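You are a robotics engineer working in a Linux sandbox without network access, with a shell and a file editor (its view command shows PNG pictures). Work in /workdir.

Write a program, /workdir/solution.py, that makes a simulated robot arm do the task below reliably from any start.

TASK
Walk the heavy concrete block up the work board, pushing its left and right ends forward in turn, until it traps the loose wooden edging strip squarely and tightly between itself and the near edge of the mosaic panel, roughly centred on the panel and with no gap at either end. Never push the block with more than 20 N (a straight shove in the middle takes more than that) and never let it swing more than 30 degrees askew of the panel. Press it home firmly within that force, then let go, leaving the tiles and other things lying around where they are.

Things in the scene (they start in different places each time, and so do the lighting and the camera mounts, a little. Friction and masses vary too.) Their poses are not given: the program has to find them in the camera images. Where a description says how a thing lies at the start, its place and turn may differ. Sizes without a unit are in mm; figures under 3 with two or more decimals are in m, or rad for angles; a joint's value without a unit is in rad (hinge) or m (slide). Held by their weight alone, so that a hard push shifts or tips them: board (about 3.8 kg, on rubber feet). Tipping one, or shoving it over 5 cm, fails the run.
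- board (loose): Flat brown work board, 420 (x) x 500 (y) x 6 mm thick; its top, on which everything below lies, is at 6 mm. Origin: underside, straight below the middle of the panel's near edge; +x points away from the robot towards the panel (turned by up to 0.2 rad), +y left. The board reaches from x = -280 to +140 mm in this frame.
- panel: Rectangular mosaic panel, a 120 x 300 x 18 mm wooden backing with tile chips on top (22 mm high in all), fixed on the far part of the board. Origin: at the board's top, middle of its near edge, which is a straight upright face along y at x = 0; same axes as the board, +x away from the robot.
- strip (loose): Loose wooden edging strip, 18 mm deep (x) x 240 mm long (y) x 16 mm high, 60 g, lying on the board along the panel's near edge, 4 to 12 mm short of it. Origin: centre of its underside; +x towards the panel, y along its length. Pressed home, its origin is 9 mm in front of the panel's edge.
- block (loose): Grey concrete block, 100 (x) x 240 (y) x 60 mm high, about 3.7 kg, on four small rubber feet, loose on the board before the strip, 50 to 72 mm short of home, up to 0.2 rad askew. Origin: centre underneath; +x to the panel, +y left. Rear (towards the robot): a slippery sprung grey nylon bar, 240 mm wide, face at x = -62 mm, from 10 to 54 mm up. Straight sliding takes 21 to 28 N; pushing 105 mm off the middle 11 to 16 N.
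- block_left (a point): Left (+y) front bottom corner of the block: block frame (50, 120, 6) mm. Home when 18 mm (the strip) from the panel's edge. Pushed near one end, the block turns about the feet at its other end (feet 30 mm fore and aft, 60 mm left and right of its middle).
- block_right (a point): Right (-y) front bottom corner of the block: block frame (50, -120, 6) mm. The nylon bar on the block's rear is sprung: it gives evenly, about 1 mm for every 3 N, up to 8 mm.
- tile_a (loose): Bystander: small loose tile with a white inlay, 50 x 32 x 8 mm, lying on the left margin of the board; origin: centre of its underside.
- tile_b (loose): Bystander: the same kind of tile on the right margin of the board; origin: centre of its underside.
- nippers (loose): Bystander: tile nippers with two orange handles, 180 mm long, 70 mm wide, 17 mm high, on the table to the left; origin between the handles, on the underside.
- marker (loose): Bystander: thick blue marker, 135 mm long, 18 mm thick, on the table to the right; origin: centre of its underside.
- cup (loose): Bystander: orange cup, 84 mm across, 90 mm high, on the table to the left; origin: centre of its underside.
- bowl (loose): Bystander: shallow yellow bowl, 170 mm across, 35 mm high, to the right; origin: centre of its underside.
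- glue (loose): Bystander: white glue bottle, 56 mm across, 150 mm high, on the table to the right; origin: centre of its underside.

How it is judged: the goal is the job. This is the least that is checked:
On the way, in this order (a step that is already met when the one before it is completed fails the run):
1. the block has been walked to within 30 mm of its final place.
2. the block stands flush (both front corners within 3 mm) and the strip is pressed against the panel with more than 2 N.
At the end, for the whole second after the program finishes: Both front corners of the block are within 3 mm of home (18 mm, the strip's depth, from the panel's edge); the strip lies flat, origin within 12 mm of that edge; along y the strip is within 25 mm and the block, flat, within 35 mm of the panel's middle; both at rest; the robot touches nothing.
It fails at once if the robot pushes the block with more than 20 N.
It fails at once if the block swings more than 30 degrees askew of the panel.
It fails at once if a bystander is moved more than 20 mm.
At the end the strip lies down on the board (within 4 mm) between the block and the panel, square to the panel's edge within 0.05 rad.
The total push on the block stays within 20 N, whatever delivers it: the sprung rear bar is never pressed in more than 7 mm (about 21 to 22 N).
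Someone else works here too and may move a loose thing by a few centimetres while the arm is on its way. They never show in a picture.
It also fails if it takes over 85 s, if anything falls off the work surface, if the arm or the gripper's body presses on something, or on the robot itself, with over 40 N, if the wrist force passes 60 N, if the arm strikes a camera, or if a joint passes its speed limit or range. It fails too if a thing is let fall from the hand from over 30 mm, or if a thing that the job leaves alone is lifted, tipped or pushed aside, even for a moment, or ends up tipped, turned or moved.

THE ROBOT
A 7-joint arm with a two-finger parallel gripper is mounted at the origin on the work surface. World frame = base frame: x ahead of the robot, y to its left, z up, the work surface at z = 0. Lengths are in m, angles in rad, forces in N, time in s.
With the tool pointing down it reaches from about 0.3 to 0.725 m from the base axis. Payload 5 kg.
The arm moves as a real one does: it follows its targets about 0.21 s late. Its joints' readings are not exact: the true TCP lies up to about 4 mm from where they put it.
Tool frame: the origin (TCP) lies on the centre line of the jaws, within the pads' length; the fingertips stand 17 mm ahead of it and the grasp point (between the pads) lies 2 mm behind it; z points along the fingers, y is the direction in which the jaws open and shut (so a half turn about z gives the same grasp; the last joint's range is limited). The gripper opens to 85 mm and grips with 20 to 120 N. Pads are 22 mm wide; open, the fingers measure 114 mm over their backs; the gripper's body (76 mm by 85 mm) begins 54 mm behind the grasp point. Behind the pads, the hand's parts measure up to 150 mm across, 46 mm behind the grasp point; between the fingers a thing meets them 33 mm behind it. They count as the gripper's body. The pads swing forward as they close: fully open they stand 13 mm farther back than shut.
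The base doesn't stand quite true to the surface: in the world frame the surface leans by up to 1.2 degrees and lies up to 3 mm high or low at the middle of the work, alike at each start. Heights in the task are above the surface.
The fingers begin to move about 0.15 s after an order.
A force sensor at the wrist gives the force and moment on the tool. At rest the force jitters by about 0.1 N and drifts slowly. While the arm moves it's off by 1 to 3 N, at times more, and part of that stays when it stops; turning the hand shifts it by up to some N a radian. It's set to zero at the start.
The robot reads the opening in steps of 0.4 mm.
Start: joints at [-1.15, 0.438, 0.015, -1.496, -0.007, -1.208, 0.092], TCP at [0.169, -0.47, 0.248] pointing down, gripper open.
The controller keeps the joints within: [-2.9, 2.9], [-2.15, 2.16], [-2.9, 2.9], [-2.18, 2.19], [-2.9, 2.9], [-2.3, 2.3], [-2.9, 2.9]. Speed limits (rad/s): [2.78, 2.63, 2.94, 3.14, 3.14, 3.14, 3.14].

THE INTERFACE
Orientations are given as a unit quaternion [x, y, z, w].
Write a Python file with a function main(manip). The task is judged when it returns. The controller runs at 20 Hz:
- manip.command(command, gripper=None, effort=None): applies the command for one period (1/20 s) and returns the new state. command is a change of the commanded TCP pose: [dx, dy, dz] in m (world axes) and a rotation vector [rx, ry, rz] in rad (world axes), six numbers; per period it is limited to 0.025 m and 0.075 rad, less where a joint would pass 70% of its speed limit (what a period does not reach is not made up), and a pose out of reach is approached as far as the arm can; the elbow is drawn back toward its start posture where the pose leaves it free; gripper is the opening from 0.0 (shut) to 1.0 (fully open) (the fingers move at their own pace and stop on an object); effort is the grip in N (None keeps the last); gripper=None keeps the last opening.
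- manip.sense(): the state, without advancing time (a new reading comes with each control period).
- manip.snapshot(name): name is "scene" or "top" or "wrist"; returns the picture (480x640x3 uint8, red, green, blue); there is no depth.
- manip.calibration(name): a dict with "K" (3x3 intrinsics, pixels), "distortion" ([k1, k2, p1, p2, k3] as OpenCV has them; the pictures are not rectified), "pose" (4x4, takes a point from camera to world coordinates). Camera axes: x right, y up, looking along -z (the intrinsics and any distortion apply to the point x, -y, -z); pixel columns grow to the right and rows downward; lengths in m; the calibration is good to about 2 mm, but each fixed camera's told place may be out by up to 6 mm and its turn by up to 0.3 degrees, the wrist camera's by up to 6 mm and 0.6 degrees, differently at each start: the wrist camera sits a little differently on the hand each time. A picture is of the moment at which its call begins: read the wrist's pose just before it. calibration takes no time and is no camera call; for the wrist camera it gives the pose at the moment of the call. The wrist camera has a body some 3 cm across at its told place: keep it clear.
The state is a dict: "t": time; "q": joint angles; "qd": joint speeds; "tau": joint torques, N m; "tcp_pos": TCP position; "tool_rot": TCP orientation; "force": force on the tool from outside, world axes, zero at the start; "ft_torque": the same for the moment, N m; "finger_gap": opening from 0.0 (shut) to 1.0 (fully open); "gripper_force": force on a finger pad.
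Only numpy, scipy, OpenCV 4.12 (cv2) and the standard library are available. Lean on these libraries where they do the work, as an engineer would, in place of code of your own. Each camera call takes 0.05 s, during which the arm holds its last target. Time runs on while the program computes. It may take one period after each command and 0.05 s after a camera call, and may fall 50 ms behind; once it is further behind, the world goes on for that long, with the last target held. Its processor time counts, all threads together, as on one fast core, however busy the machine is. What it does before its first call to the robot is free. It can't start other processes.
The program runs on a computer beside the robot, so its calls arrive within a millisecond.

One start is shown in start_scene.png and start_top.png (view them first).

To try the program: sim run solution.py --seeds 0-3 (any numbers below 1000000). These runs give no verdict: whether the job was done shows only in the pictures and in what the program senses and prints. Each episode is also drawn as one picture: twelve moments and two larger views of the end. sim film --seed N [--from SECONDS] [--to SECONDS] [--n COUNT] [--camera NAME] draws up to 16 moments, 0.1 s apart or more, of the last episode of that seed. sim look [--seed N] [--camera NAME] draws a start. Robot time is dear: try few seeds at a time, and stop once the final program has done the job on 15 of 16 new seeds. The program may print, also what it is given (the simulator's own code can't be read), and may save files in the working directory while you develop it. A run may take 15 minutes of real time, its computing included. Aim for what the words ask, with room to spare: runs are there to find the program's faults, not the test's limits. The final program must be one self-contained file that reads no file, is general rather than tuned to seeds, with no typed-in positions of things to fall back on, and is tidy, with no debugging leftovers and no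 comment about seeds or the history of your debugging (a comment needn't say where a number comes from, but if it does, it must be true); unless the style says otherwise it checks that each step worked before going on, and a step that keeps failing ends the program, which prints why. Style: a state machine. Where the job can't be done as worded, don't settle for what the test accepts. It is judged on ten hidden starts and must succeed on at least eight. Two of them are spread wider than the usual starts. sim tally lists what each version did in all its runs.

View /workdir/start_scene.png

View /workdir/start_top.png

```bash
cd /workdir; ls -la; sim --help; sim run --help; sim look --help; sim film --help; nproc; python3 -c "import matplotlib; print('mpl')"
```

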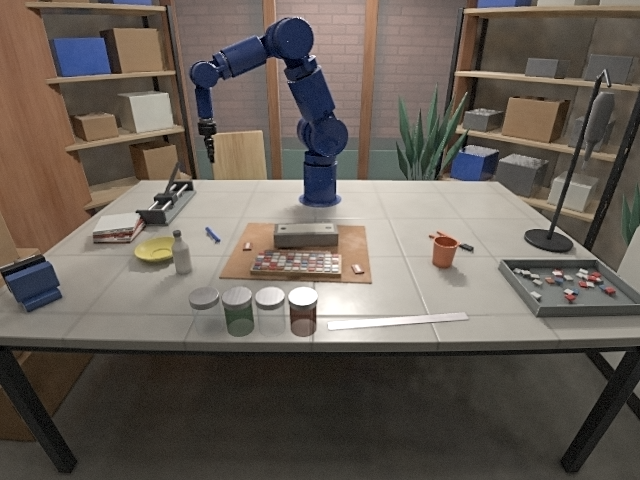

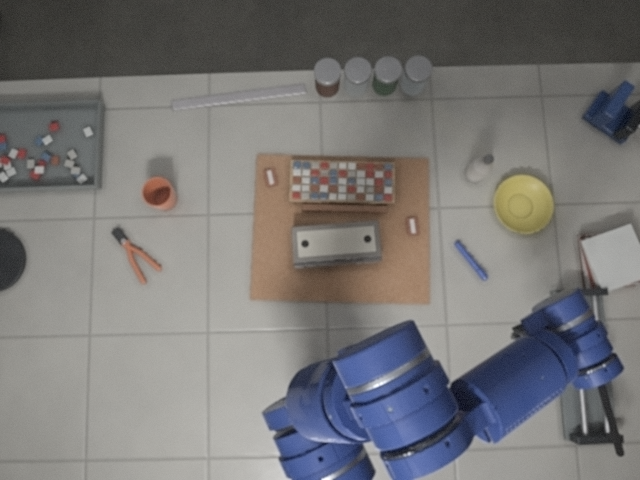

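```text
total 828
drwxr-xr-x  3 agent agent   4096 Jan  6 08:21 .
drwxr-xr-x 23 root  root    4096 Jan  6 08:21 ..
drwxr-xr-x  2 agent agent   4096 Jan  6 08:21 pics
-rw-r--r--  1 agent agent 441907 Jan  1  1970 start_scene.png
-rw-r--r--  1 agent agent 391754 Jan  1  1970 start_top.png
usage: sim [-h] {run,look,film,tally} ...

positional arguments:
  {run,look,film,tally}

options:
  -h, --help            show this help message and exit
usage: sim run [-h] [--seeds SEEDS] [--film] program

positional arguments:
  program

options:
  -h, --help     show this help message and exit
  --seeds SEEDS
  --film
usage: sim look [-h] [--seed SEED] [--camera CAMERA]

options:
  -h, --help       show this help message and exit
  --seed SEED
  --camera CAMERA
usage: sim film [-h] [--seed SEED] [--from START] [--to STOP] [--n N]
                [--camera CAMERA]

options:
  -h, --help       show this help message and exit
  --seed SEED
  --from START
  --to STOP
  --n N
  --camera CAMERA
4
Traceback (most recent call last):
  File "<string>", line 1, in <module>
    import matplotlib; print('mpl')
    ^^^^^^^^^^^^^^^^^
ModuleNotFoundError: No module named 'matplotlib'
```

```bash
cd /workdir; mkdir -p dev; cat > dev/probe.py <<'E'
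import numpy as np, cv2, pickle, time
from scipy.spatial.transform import Rotation as R
np.set_printoptions(precision=4,suppress=True)
def main(m):
    s=m.sense(); print(s)
    for n in ('scene','top','wrist'):
        print(n,m.calibration(n))
    print(R.from_quat(s['tool_rot']).as_matrix())
    T=np.eye(4);T[:3,:3]=R.from_quat(s['tool_rot']).as_matrix();T[:3,3]=s['tcp_pos']
    print(np.linalg.inv(T)@np.array(m.calibration('wrist')['pose']))
    cv2.imwrite('dev/w0.png',m.snapshot('wrist')[...,::-1])
E
sim run dev/probe.py --seeds 0; ls pics dev; for s in 1 2 3 4 5 6; do sim look --seed $s --camera top; done; python3 -c "import cv2,scipy;print(cv2.__version__)"
```

```text
seed 0: ran (1.35 s)
  peaks (forces smoothed over 0.04 s; joint_speed as a share of its limit): {'wrist_N': 0.04, 'joint_speed': 0.0}
  printed:
    {'t': 0.0, 'q': array([-1.1497,  0.4381,  0.0151, -1.4968, -0.0067, -1.208 ,  0.0917]), 'qd': array([-0.0015, -0.0006, -0.0012,  0.0002,  0.0007,  0.002 ,  0.0001]), 'tau': array([  0.7283, -71.148 ,  -3.1336,  18.9234,  -1.0653,  -0.005 ,
             0.0076]), 'tcp_pos': array([ 0.1694, -0.4701,  0.2478]), 'tool_rot': array([ 0.8182, -0.5749, -0.0005, -0.0004]), 'force': array([0., 0., 0.]), 'ft_torque': array([-0.004 , -0.0026, -0.0061]), 'gripper_force': 0.0, 'finger_gap': 1.0006557377049181}
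    scene {'K': array([[355.109 ,   0.    , 320.9555],
           [  0.    , 355.109 , 241.2057],
           [  0.    ,   0.    ,   1.    ]]), 'distortion': array([-0.0605,  0.    ,  0.    ,  0.    ,  0.    ]), 'pose': array([[-0.0048, -0.4857,  0.8741,  1.6575],
           [ 1.    ,  0.0001,  0.0055,  0.0092],
           [-0.0027,  0.8741,  0.4857,  0.6646],
           [ 0.    ,  0.    ,  0.    ,  1.    ]])}
    top {'K': array([[543.3751,   0.    , 320.5018],
           [  0.    , 543.3751, 222.7677],
           [  0.    ,   0.    ,   1.    ]]), 'distortion': array([-0.0356,  0.    ,  0.    ,  0.    ,  0.    ]), 'pose': array([[-0.0072,  0.9858, -0.1676,  0.2927],
           [-0.9999, -0.0054,  0.0114,  0.003 ],
           [ 0.0104,  0.1677,  0.9858,  1.5279],
           [ 0.    ,  0.    ,  0.    ,  1.    ]])}
    wrist {'K': array([[439.8636,   0.    , 315.9318],
           [  0.    , 439.8636, 240.667 ],
           [  0.    ,   0.    ,   1.    ]]), 'distortion': array([-0.1119,  0.    ,  0.    ,  0.    ,  0.    ]), 'pose': array([[-0.9403,  0.3228,  0.1075,  0.1882],
           [-0.3403, -0.8923, -0.2966, -0.5483],
           [ 0.0001, -0.3155,  0.9489,  0.3725],
           [ 0.    ,  0.    ,  0.    ,  1.    ]])}
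    [[ 0.339  -0.9408 -0.0004]
     [-0.9408 -0.339   0.0012]
     [-0.0013  0.     -1.    ]]
    [[ 0.0013  0.9493  0.3143  0.0798]
     [ 1.     -0.0012 -0.0005  0.0088]
     [-0.0001  0.3143 -0.9493 -0.1249]
     [ 0.      0.      0.      1.    ]]
1 run
dev:
probe.py
w0.png

pics:
picture: /workdir/pics/look_1.png
picture: /workdir/pics/look_2.png
picture: /workdir/pics/look_3.png
picture: /workdir/pics/look_4.png
picture: /workdir/pics/look_5.png
picture: /workdir/pics/look_6.png
4.12.0
```

```bash
cd /workdir; python3 -c "
import cv2,numpy as np
I=[cv2.imread(f'pics/look_{s}.png') for s in range(1,7)]
print(I[0].shape)
I=[cv2.resize(i[90:370,180:500],None,fx=2,fy=2,interpolation=cv2.INTER_CUBIC) for i in I]
cv2.imwrite('dev/m.png',np.vstack([np.hstack(I[:3]),np.hstack(I[3:])]))
i=cv2.imread('start_scene.png');cv2.imwrite('dev/s.png',cv2.resize(i[190:310,200:400],None,fx=5,fy=5,interpolation=cv2.INTER_CUBIC))"
```

View /workdir/dev/m.png

View /workdir/dev/w0.png

```text
(480, 640, 3)
```

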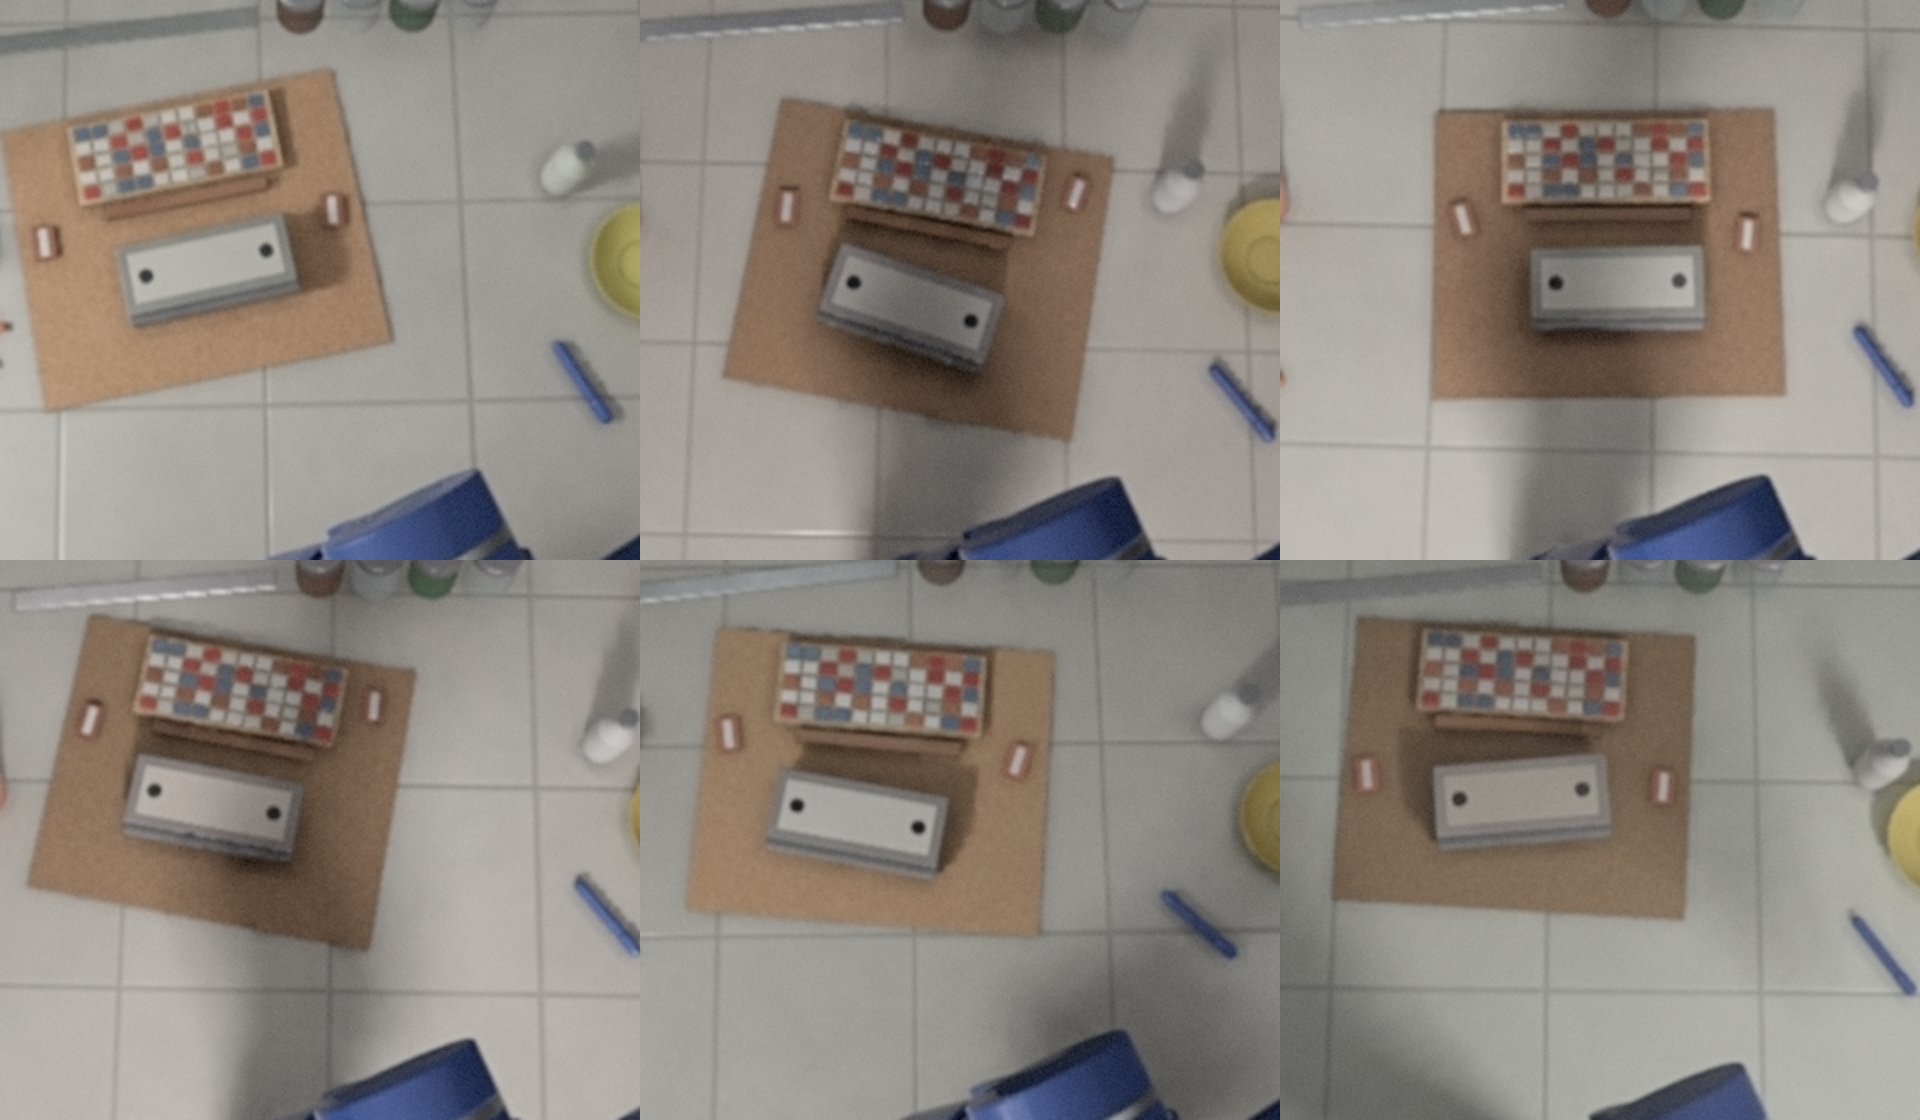

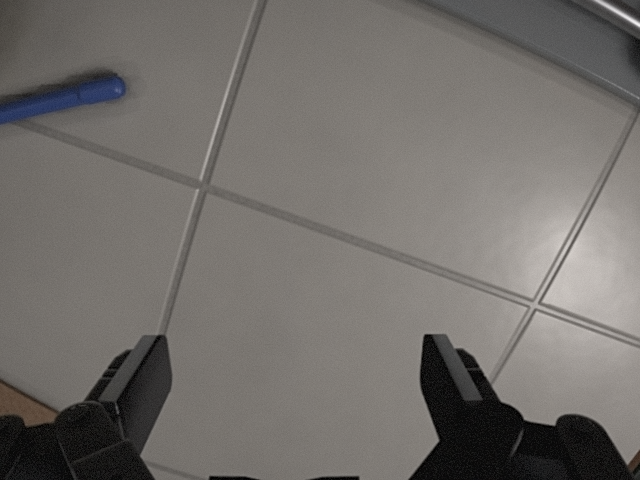

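```bash
cd /workdir; cat > dev/probe2.py <<'E'
import numpy as np, cv2, pickle, time
from scipy.spatial.transform import Rotation as R
np.set_printoptions(precision=4,suppress=True)
def back(cal,px,z):
    n=cv2.undistortPoints(np.float64(px).reshape(-1,1,2),cal['K'],cal['distortion']).reshape(-1,2)
    d=np.c_[n[:,0],-n[:,1],-np.ones(len(n))]@cal['pose'][:3,:3].T
    o=cal['pose'][:3,3]
    return o+d*((z-o[2])/d[:,2])[:,None]
def main(m):
    log=[];pics=[]
    def snap(n,tag):
        c=m.calibration(n);s=m.sense();i=m.snapshot(n);pics.append((tag,n,c,s,i));return i,c
    i,c=snap('top','top')
    lab=cv2.cvtColor(cv2.GaussianBlur(i,(5,5),0),cv2.COLOR_RGB2HSV)
    mk=((lab[...,0]<20)&(lab[...,1]>60)).astype(np.uint8)
    mk=cv2.morphologyEx(mk,cv2.MORPH_OPEN,np.ones((3,3)))
    ct=max(cv2.findContours(mk,0,1)[0],key=cv2.contourArea)
    p=back(c,ct.reshape(-1,2),.006)[:,:2]
    (cx,cy),(w,h),a=cv2.minAreaRect(np.float32(p));a=np.radians((a+45)%90-45)
    print(cx,cy,w,h,a)
    B=R.from_rotvec([0,0,a]);o=np.array([cx,cy,0.006])+B.apply([.07,0,0])
    s=m.sense();st={'p':s['tcp_pos'].copy(),'r':R.from_quat(s['tool_rot'])}
    def step(d,tag):
        s=m.command(d,gripper=0.0,effort=60);log.append((tag,st['p'].copy(),s));return s
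    def go(pb,tilt,T,tag,settle=10):
        p1=o+B.apply(pb);r1=B*R.from_rotvec([0,-tilt,0])*R.from_rotvec([np.pi,0,0])
        dp=p1-st['p'];dr=(r1*st['r'].inv()).as_rotvec();n=int(T*20)
        u=np.linspace(0,1,n+1);u=np.diff(u*u*(3-2*u)) if T<4 else np.diff(u)
        for k in u:
            st['p']=st['p']+dp*k;step(np.r_[dp*k,dr*k],tag)
        st['r']=r1
        for k in range(settle): s=step(np.zeros(6),tag+'_s')
        print(tag,round(s['t'],2),s['tcp_pos']-p1,(R.from_quat(s['tool_rot'])*r1.inv()).as_rotvec(),s['force'],s['q'])
    t=.17
    go([-.10,0,.24],t,2.5,'a');snap('wrist','a');snap('top','a');snap('scene','a')
    go([-.10,0,.18],t,1,'b');snap('wrist','b')
    go([-.14,0,.18],t,1,'c');snap('wrist','c')
    go([-.10,.08,.16],t,1,'d');snap('wrist','d')
    go([-.10,-.08,.16],t,1,'e');snap('wrist','e')
    go([-.26,.11,.12],t,1.5,'f');snap('wrist','f')
    go([-.26,.11,.04],t,1,'g');snap('wrist','g')
    go([-.26,.11,.11],t,1,'h')
    go([-.18,.11,.11],t,4,'i')
    go([-.17,.11,.11],t,4,'j')
    go([-.22,-.11,.11],t,1.5,'k')
    go([-.14,-.11,.11],t,4,'l')
    go([-.13,-.11,.11],t,4,'m')
    pickle.dump((log,pics,o,a),open('dev/p2_%d.pkl'%(abs(cx*1e4)),'wb'))
E
sim run dev/probe2.py --seeds 1-2; ls dev pics
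```

```text
seed 1: ran (35.8 s)
  peaks (forces smoothed over 0.04 s; joint_speed as a share of its limit): {'wrist_N': 1.05, 'joint_speed': 0.27}
  printed:
    0.5961281061172485 0.1298016458749771 0.41508835554122925 0.49763745069503784 0.1796052483906251
    a 3.05 [ 0.0003 -0.002   0.0013] [-0.0021 -0.0036 -0.0008] [ 0.0557  0.6761 -0.0229] [ 0.0542  0.4156  0.3536 -1.5508 -0.2041 -1.0358  0.2794]
    b 4.7 [-0.0026 -0.0011 -0.0011] [-0.0015  0.0038  0.0004] [-0.088   0.7973 -0.0849] [ 0.1749  0.5094  0.1857 -1.596  -0.1498 -0.8842  0.2363]
    c 6.25 [-0.0005 -0.0006  0.001 ] [ 0.0002 -0.0014 -0.    ] [0.1311 1.1648 0.2302] [ 0.2593  0.4526  0.0727 -1.6914 -0.076  -0.8302  0.1894]
    d 7.8 [0.0003 0.0006 0.001 ] [-0.0002 -0.0026  0.0033] [-0.0657  0.9046  0.5536] [ 0.415   0.5833  0.0574 -1.5411 -0.1051 -0.8546  0.3403]
    e 9.35 [-0.001  -0.0002 -0.0006] [-0.0012  0.002   0.0003] [-0.0386  0.7977  0.1551] [ 0.1212  0.5756  0.043  -1.5493 -0.0268 -0.8495 -0.0082]
    f 11.4 [ 0.0014 -0.0006  0.0023] [ 0.0027 -0.0043 -0.0014] [ 0.3451  0.8468 -0.0012] [ 0.7516  0.4279 -0.1473 -2.008  -0.0233 -0.5511  0.4635]
    g 12.95 [-0.0007 -0.0007  0.0005] [ 0.0009  0.0004 -0.0008] [0.2578 1.0793 0.5662] [ 0.7516  0.6151 -0.1499 -2.0573  0.0397 -0.3216  0.4206]
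    h 14.5 [-0.0002 -0.0006 -0.0002] [-0.0008 -0.0001 -0.    ] [ 0.0472  1.1173 -0.1349] [ 0.7924  0.4725 -0.1986 -1.9978  0.0333 -0.5259  0.4154]
    i 19.0 [-0.0001 -0.0004  0.0004] [-0.     -0.0011  0.0006] [0.1191 0.8535 0.0086] [ 0.6484  0.5762 -0.1233 -1.7787  0.0089 -0.6306  0.3637]
    j 23.5 [ 0.     -0.0003  0.0004] [ 0.0001 -0.0011  0.0004] [-0.0014  1.0216  0.2586] [ 0.6265  0.5872 -0.1051 -1.7529 -0.0043 -0.644   0.3673]
    k 25.5 [-0.      0.0015  0.0002] [ 0.0013 -0.0005  0.0032] [ 0.162   0.9305 -0.0255] [ 0.1208  0.4738 -0.0695 -1.9327  0.0992 -0.5688 -0.1997]
    l 30.0 [-0.0001 -0.0004  0.0005] [ 0.0002 -0.0011 -0.0001] [0.1686 0.9038 0.1044] [ 0.1111  0.6012 -0.0399 -1.6898  0.0626 -0.6815 -0.1442]
    m 34.5 [-0.0001 -0.0003  0.0002] [ 0.0002 -0.0006 -0.    ] [0.1809 0.8395 0.2193] [ 0.1023  0.6151 -0.0244 -1.6615  0.0474 -0.6958 -0.1294]
seed 2: ran (35.8 s)
  peaks (forces smoothed over 0.04 s; joint_speed as a share of its limit): {'wrist_N': 1.13, 'joint_speed': 0.26}
  printed:
    0.5568259954452515 -0.014449119567871094 0.49795594811439514 0.42102551460266113 -0.1626562920021156
    a 3.05 [ 0.0003 -0.0019  0.0012] [-0.0029 -0.0031 -0.0008] [-0.0305 -0.0908  0.0226] [-0.0921  0.3226  0.2384 -1.6919 -0.1535 -0.9747  0.368 ]
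    b 4.7 [-0.0024 -0.0005 -0.0007] [-0.0007  0.003   0.0001] [0.0108 0.048  0.5487] [ 0.0195  0.4237  0.0952 -1.7473 -0.1155 -0.8143  0.3387]
    c 6.25 [-0.0004 -0.0005  0.001 ] [-0.0001 -0.0018 -0.0002] [0.0764 0.0232 0.0665] [ 0.1181  0.37   -0.0068 -1.8365 -0.0628 -0.7706  0.3168]
    d 7.8 [0.0005 0.0021 0.0007] [ 0.0005 -0.002   0.0056] [-0.1735  0.3432  0.0921] [ 0.255   0.5163 -0.0048 -1.6733 -0.0907 -0.7957  0.467 ]
    e 9.35 [0.0002 0.0011 0.0004] [-0.0001 -0.0002  0.0022] [ 0.1412  0.3323 -0.0008] [-0.0525  0.4748 -0.0339 -1.7362  0.003  -0.761   0.0776]
    f 11.4 [ 0.0001 -0.0016  0.0005] [-0.0004 -0.0009 -0.0022] [0.0329 0.0383 0.2028] [ 0.6705  0.4009 -0.2071 -2.085  -0.0456 -0.5276  0.6881]
    g 12.95 [-0.0006 -0.001   0.0007] [ 0.0002 -0.0003 -0.0014] [ 0.0748 -0.0934  0.193 ] [ 0.6676  0.6028 -0.2096 -2.1306  0.0482 -0.2841  0.6213]
    h 14.5 [-0.0002 -0.0006 -0.0003] [-0.0012  0.0002 -0.0001] [ 0.0164  0.1758 -0.0321] [ 0.7219  0.451  -0.2708 -2.0685  0.0284 -0.5012  0.6241]
    i 19.0 [-0.0001 -0.0003  0.0004] [-0.0005 -0.0009  0.0007] [-0.1331  0.308  -0.064 ] [ 0.5239  0.5376 -0.1833 -1.8758  0.0114 -0.5883  0.5262]
    j 23.5 [-0.     -0.0004  0.0002] [-0.0005 -0.0007 -0.0005] [-0.2566  0.1874  0.3087] [ 0.494   0.5458 -0.161  -1.8544 -0.0041 -0.5993  0.529 ]
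    k 25.5 [0.0003 0.0009 0.0005] [ 0.0006 -0.0009  0.0025] [-0.2735  0.2768  0.1267] [-0.0154  0.3856 -0.149  -2.1091  0.1179 -0.4825 -0.0881]
    l 30.0 [-0.0001 -0.0003  0.0005] [-0.0002 -0.0011 -0.    ] [-0.3169  0.1446  0.1001] [-0.0561  0.5122 -0.1173 -1.8784  0.1012 -0.585  -0.0701]
    m 34.5 [-0.0001 -0.0003  0.0002] [-0.0002 -0.0005 -0.    ] [-0.1454  0.204   0.0048] [-0.0679  0.5256 -0.1031 -1.8517  0.0888 -0.5977 -0.0588]
seed 1 drawn, picture: /workdir/pics/film_3_1.png
seed 2 drawn, picture: /workdir/pics/film_3_2.png
2 run
dev:
m.png
p2_5568.pkl
p2_5961.pkl
probe.py
probe2.py
s.png
w0.png

pics:
film_3_1.png
film_3_2.png
look_1.png
look_2.png
look_3.png
look_4.png
look_5.png
look_6.png
```

```bash
cd /workdir; cat > dev/plot.py <<'E'
import numpy as np,cv2
def plot(t,series,fn,W=1600,H=260):
    out=[]
    cols=[(0,0,220),(0,150,0),(220,0,0),(0,150,200),(150,0,150)]
    for name,Y in series:
        Y=np.array(Y,float).reshape(len(t),-1);im=np.full((H,W,3),255,np.uint8)
        lo,hi=np.nanmin(Y),np.nanmax(Y);X=50+(t-t[0])/(t[-1]-t[0])*(W-60)
        f=lambda y:H-15-(y-lo)/(hi-lo+1e-9)*(H-35)
        for v in np.linspace(lo,hi,6):
            cv2.line(im,(50,int(f(v))),(W,int(f(v))),(225,)*3);cv2.putText(im,'%.2f'%v,(0,int(f(v))),0,.4,0)
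        for v in np.arange(np.ceil(t[0]),t[-1],2):
            x=int(np.interp(v,t,X));cv2.line(im,(x,0),(x,H),(225,)*3);cv2.putText(im,'%d'%v,(x,H-2),0,.4,0)
        for k in range(Y.shape[1]): cv2.polylines(im,[np.int32(np.c_[X,f(Y[:,k])])],False,cols[k%5],1,cv2.LINE_AA)
        cv2.putText(im,name,(60,12),0,.5,0);out.append(im)
    cv2.imwrite(fn,np.vstack(out))
E
cd dev; python3 -c "
import pickle,cv2,numpy as np
from plot import plot
rows=[];S=[]
for f in ('p2_5961','p2_5568'):
    log,pics,o,a=pickle.load(open(f+'.pkl','rb'))
    w=[p[4][...,::-1] for p in pics if p[1]=='wrist']
    rows.append(np.hstack([w[0],w[1],w[3]]))
    t=np.array([l[2]['t'] for l in log])
    S+=[('F',[l[2]['force'] for l in log]),('err',np.clip([l[1]-l[2]['tcp_pos'] for l in log],-.006,.006)*1e3)]
rows.append(np.hstack([w[2],w[5],w[6]]))
cv2.imwrite('m.png',np.vstack(rows));plot(t,S,'p.png')
"
```

View /workdir/dev/m.png

View /workdir/dev/p.png

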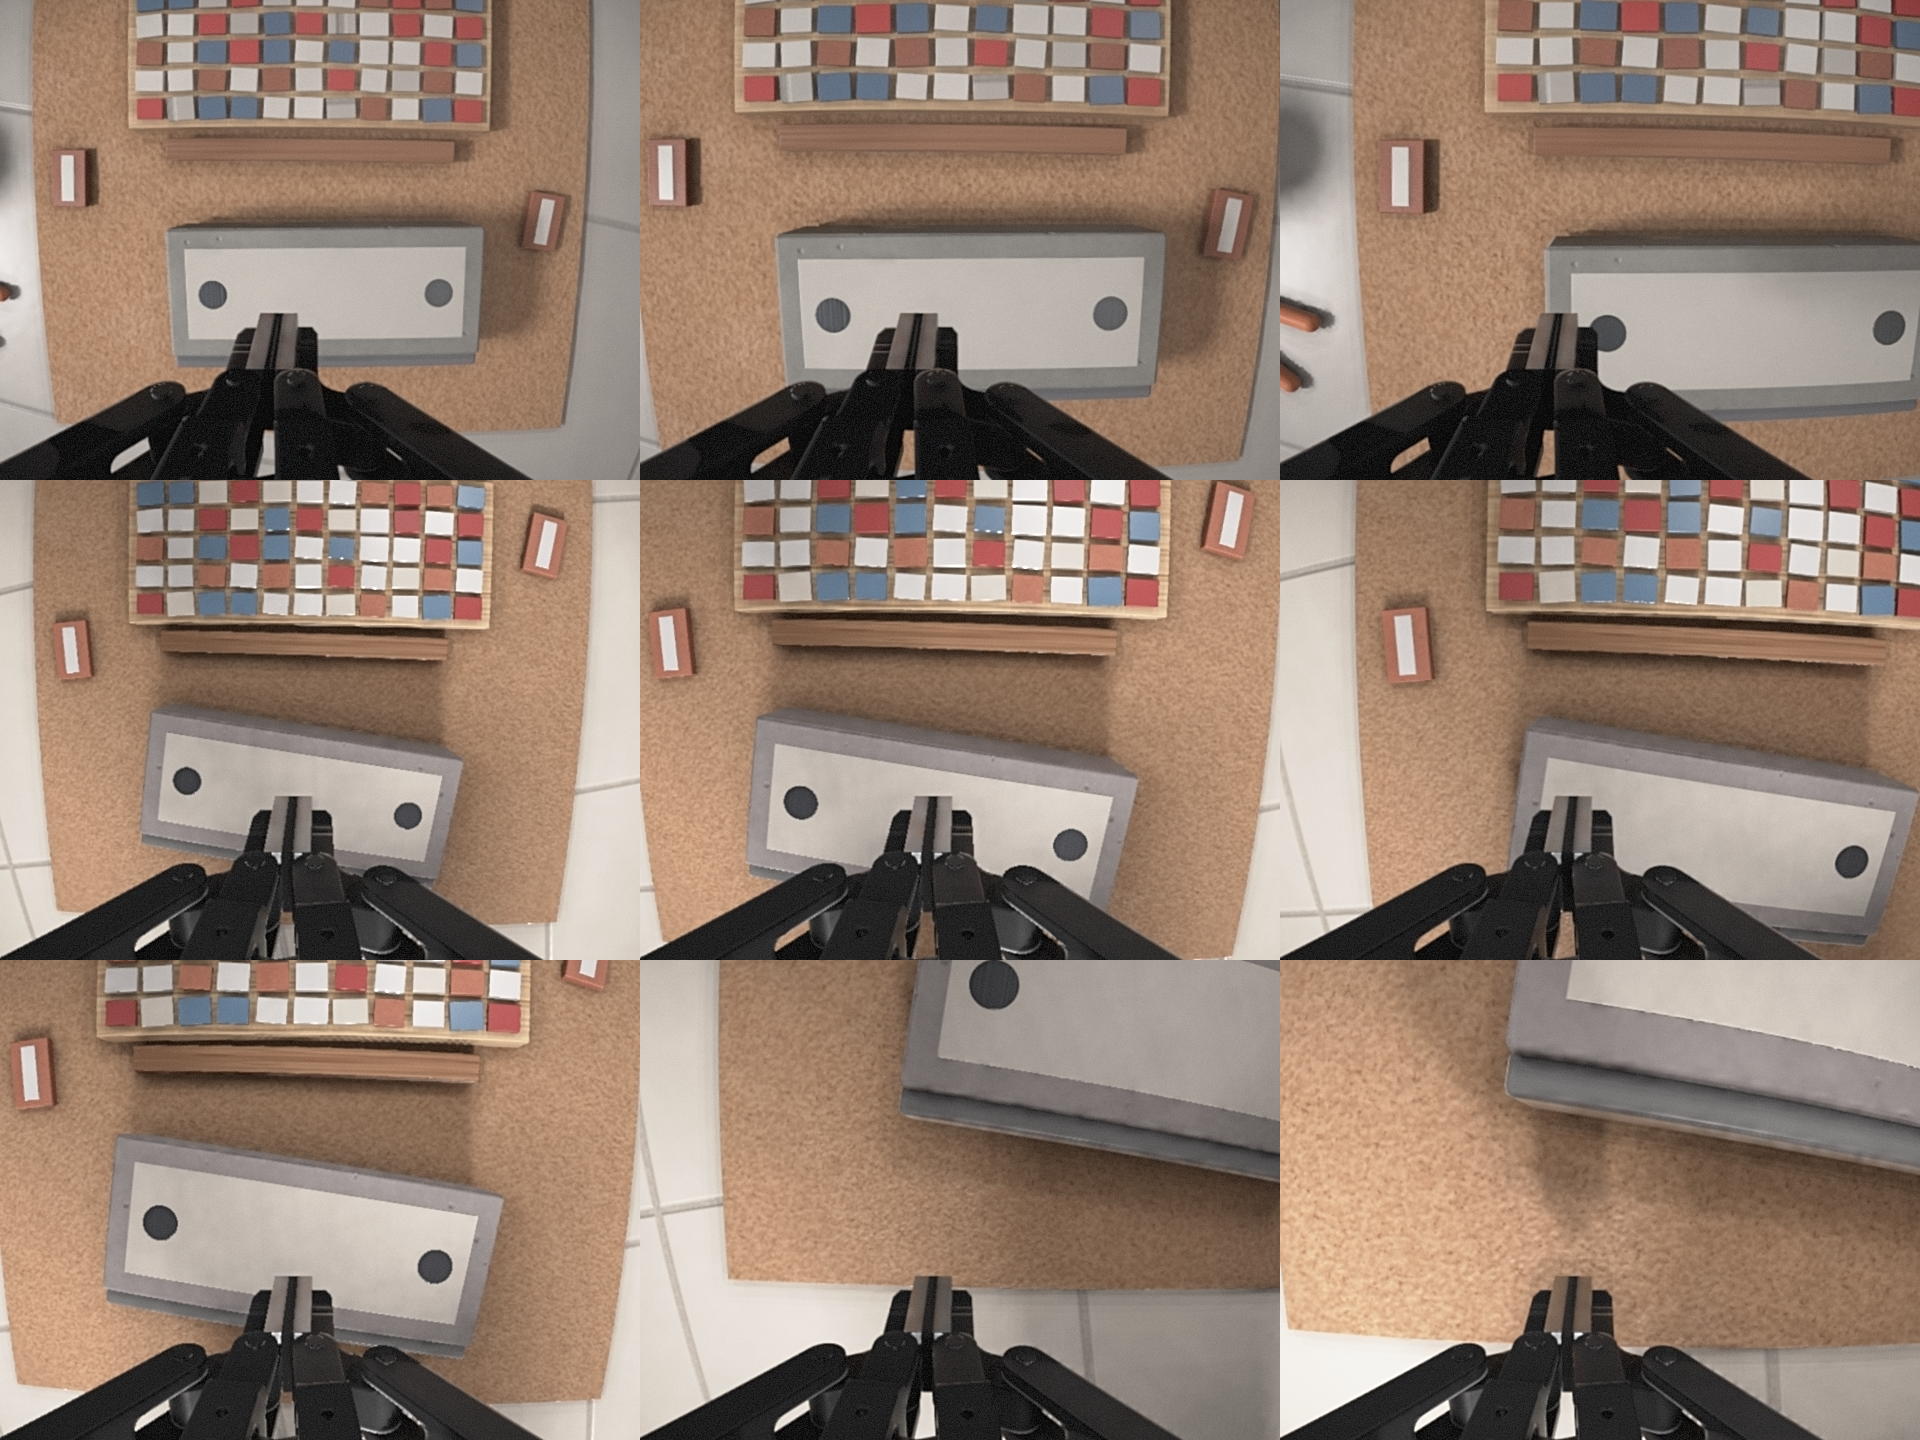

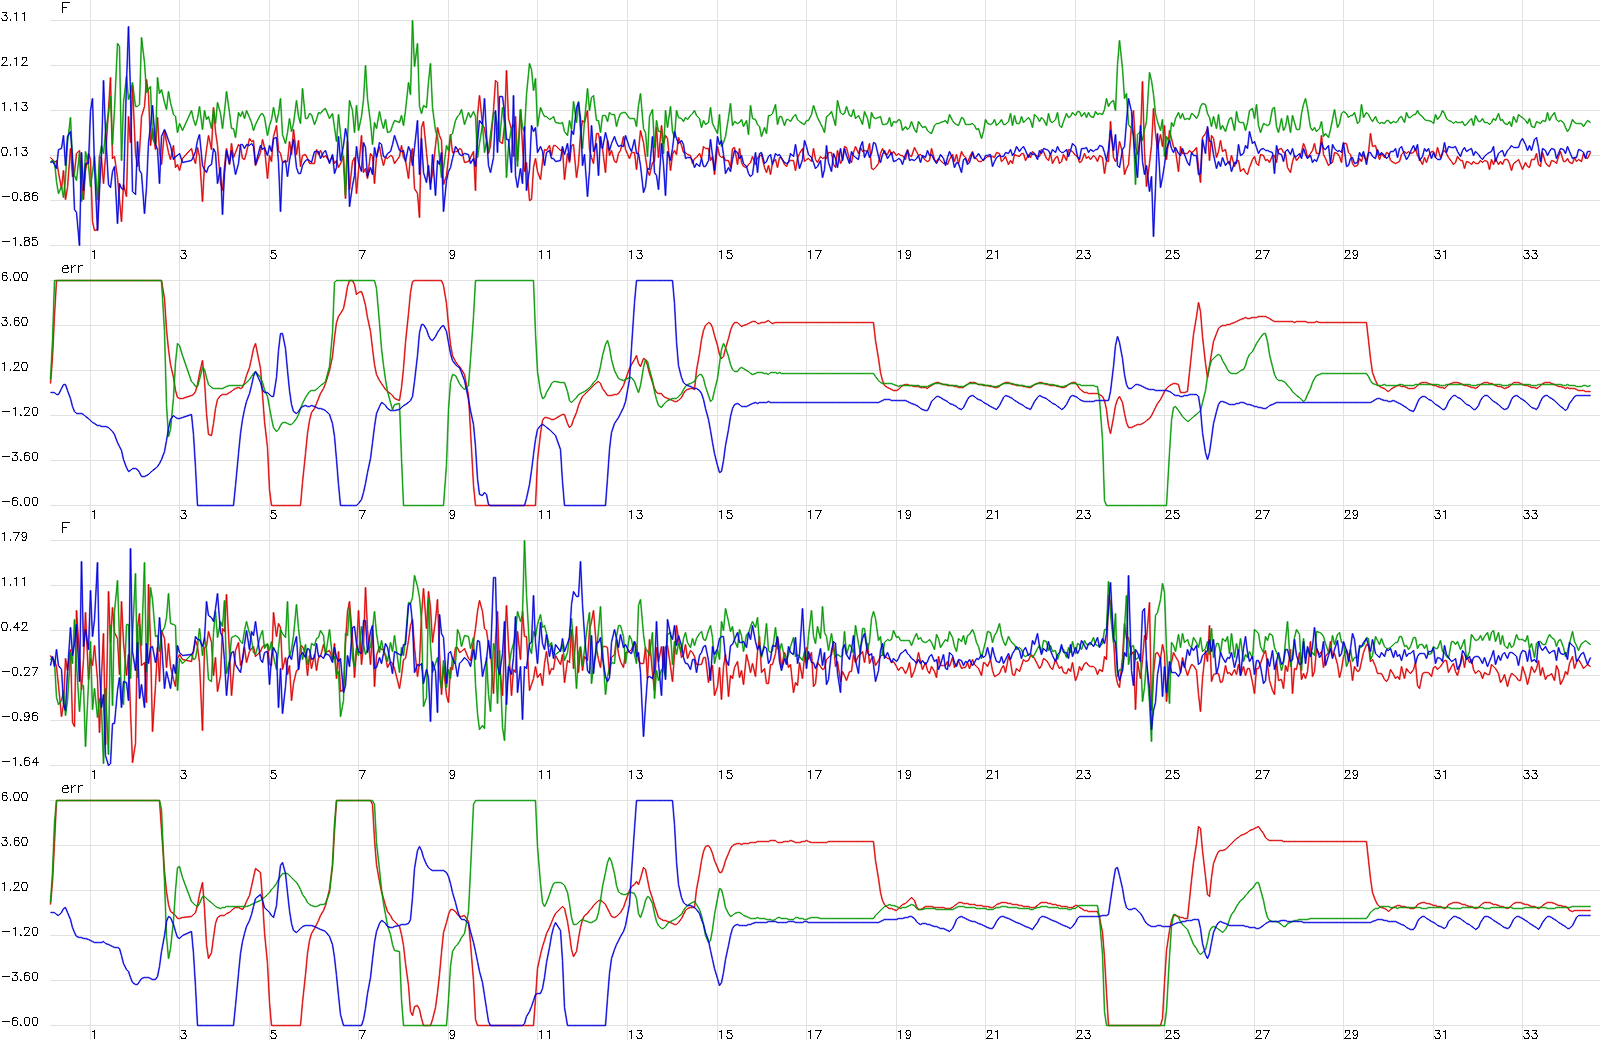

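```bash
cd /workdir/dev; cat > rect.py <<'E'
import pickle,cv2,numpy as np
from scipy.spatial.transform import Rotation as R
def proj(c,P):
    q=(P-c['pose'][:3,3])@c['pose'][:3,:3]*[1,-1,-1]
    n=q[...,:2]/q[...,2:];r=(n**2).sum(-1,keepdims=True);n=n*(1+c['distortion'][0]*r)
    return n*c['K'][0,0]+c['K'][:2,2]
def rect(i,c,o,a,z,xr,yr,s):
    X,Y=np.meshgrid(np.arange(xr[1],xr[0],-s),np.arange(yr[1],yr[0],-s),indexing='ij')
    P=np.stack([X,Y,0*X+z],-1)@R.from_rotvec([0,0,a]).as_matrix().T+o
    return cv2.remap(i,np.float32(proj(c,P)),None,cv2.INTER_CUBIC)
if __name__=='__main__':
  out=[]
  for f in ('p2_5961','p2_5568'):
    log,pics,o,a=pickle.load(open(f+'.pkl','rb'))
    w=[p for p in pics if p[1]=='wrist']
    out.append(np.vstack([rect(w[0][4],w[0][2],o,a,.02,(-.04,.14),(-.18,.18),.0004),rect(w[0][4],w[0][2],o,a,.06,(-.24,-.04),(-.18,.18),.0004)]))
  cv2.imwrite('m.png',np.hstack(out)[...,::-1])
E
python3 rect.py
```

View /workdir/dev/m.png

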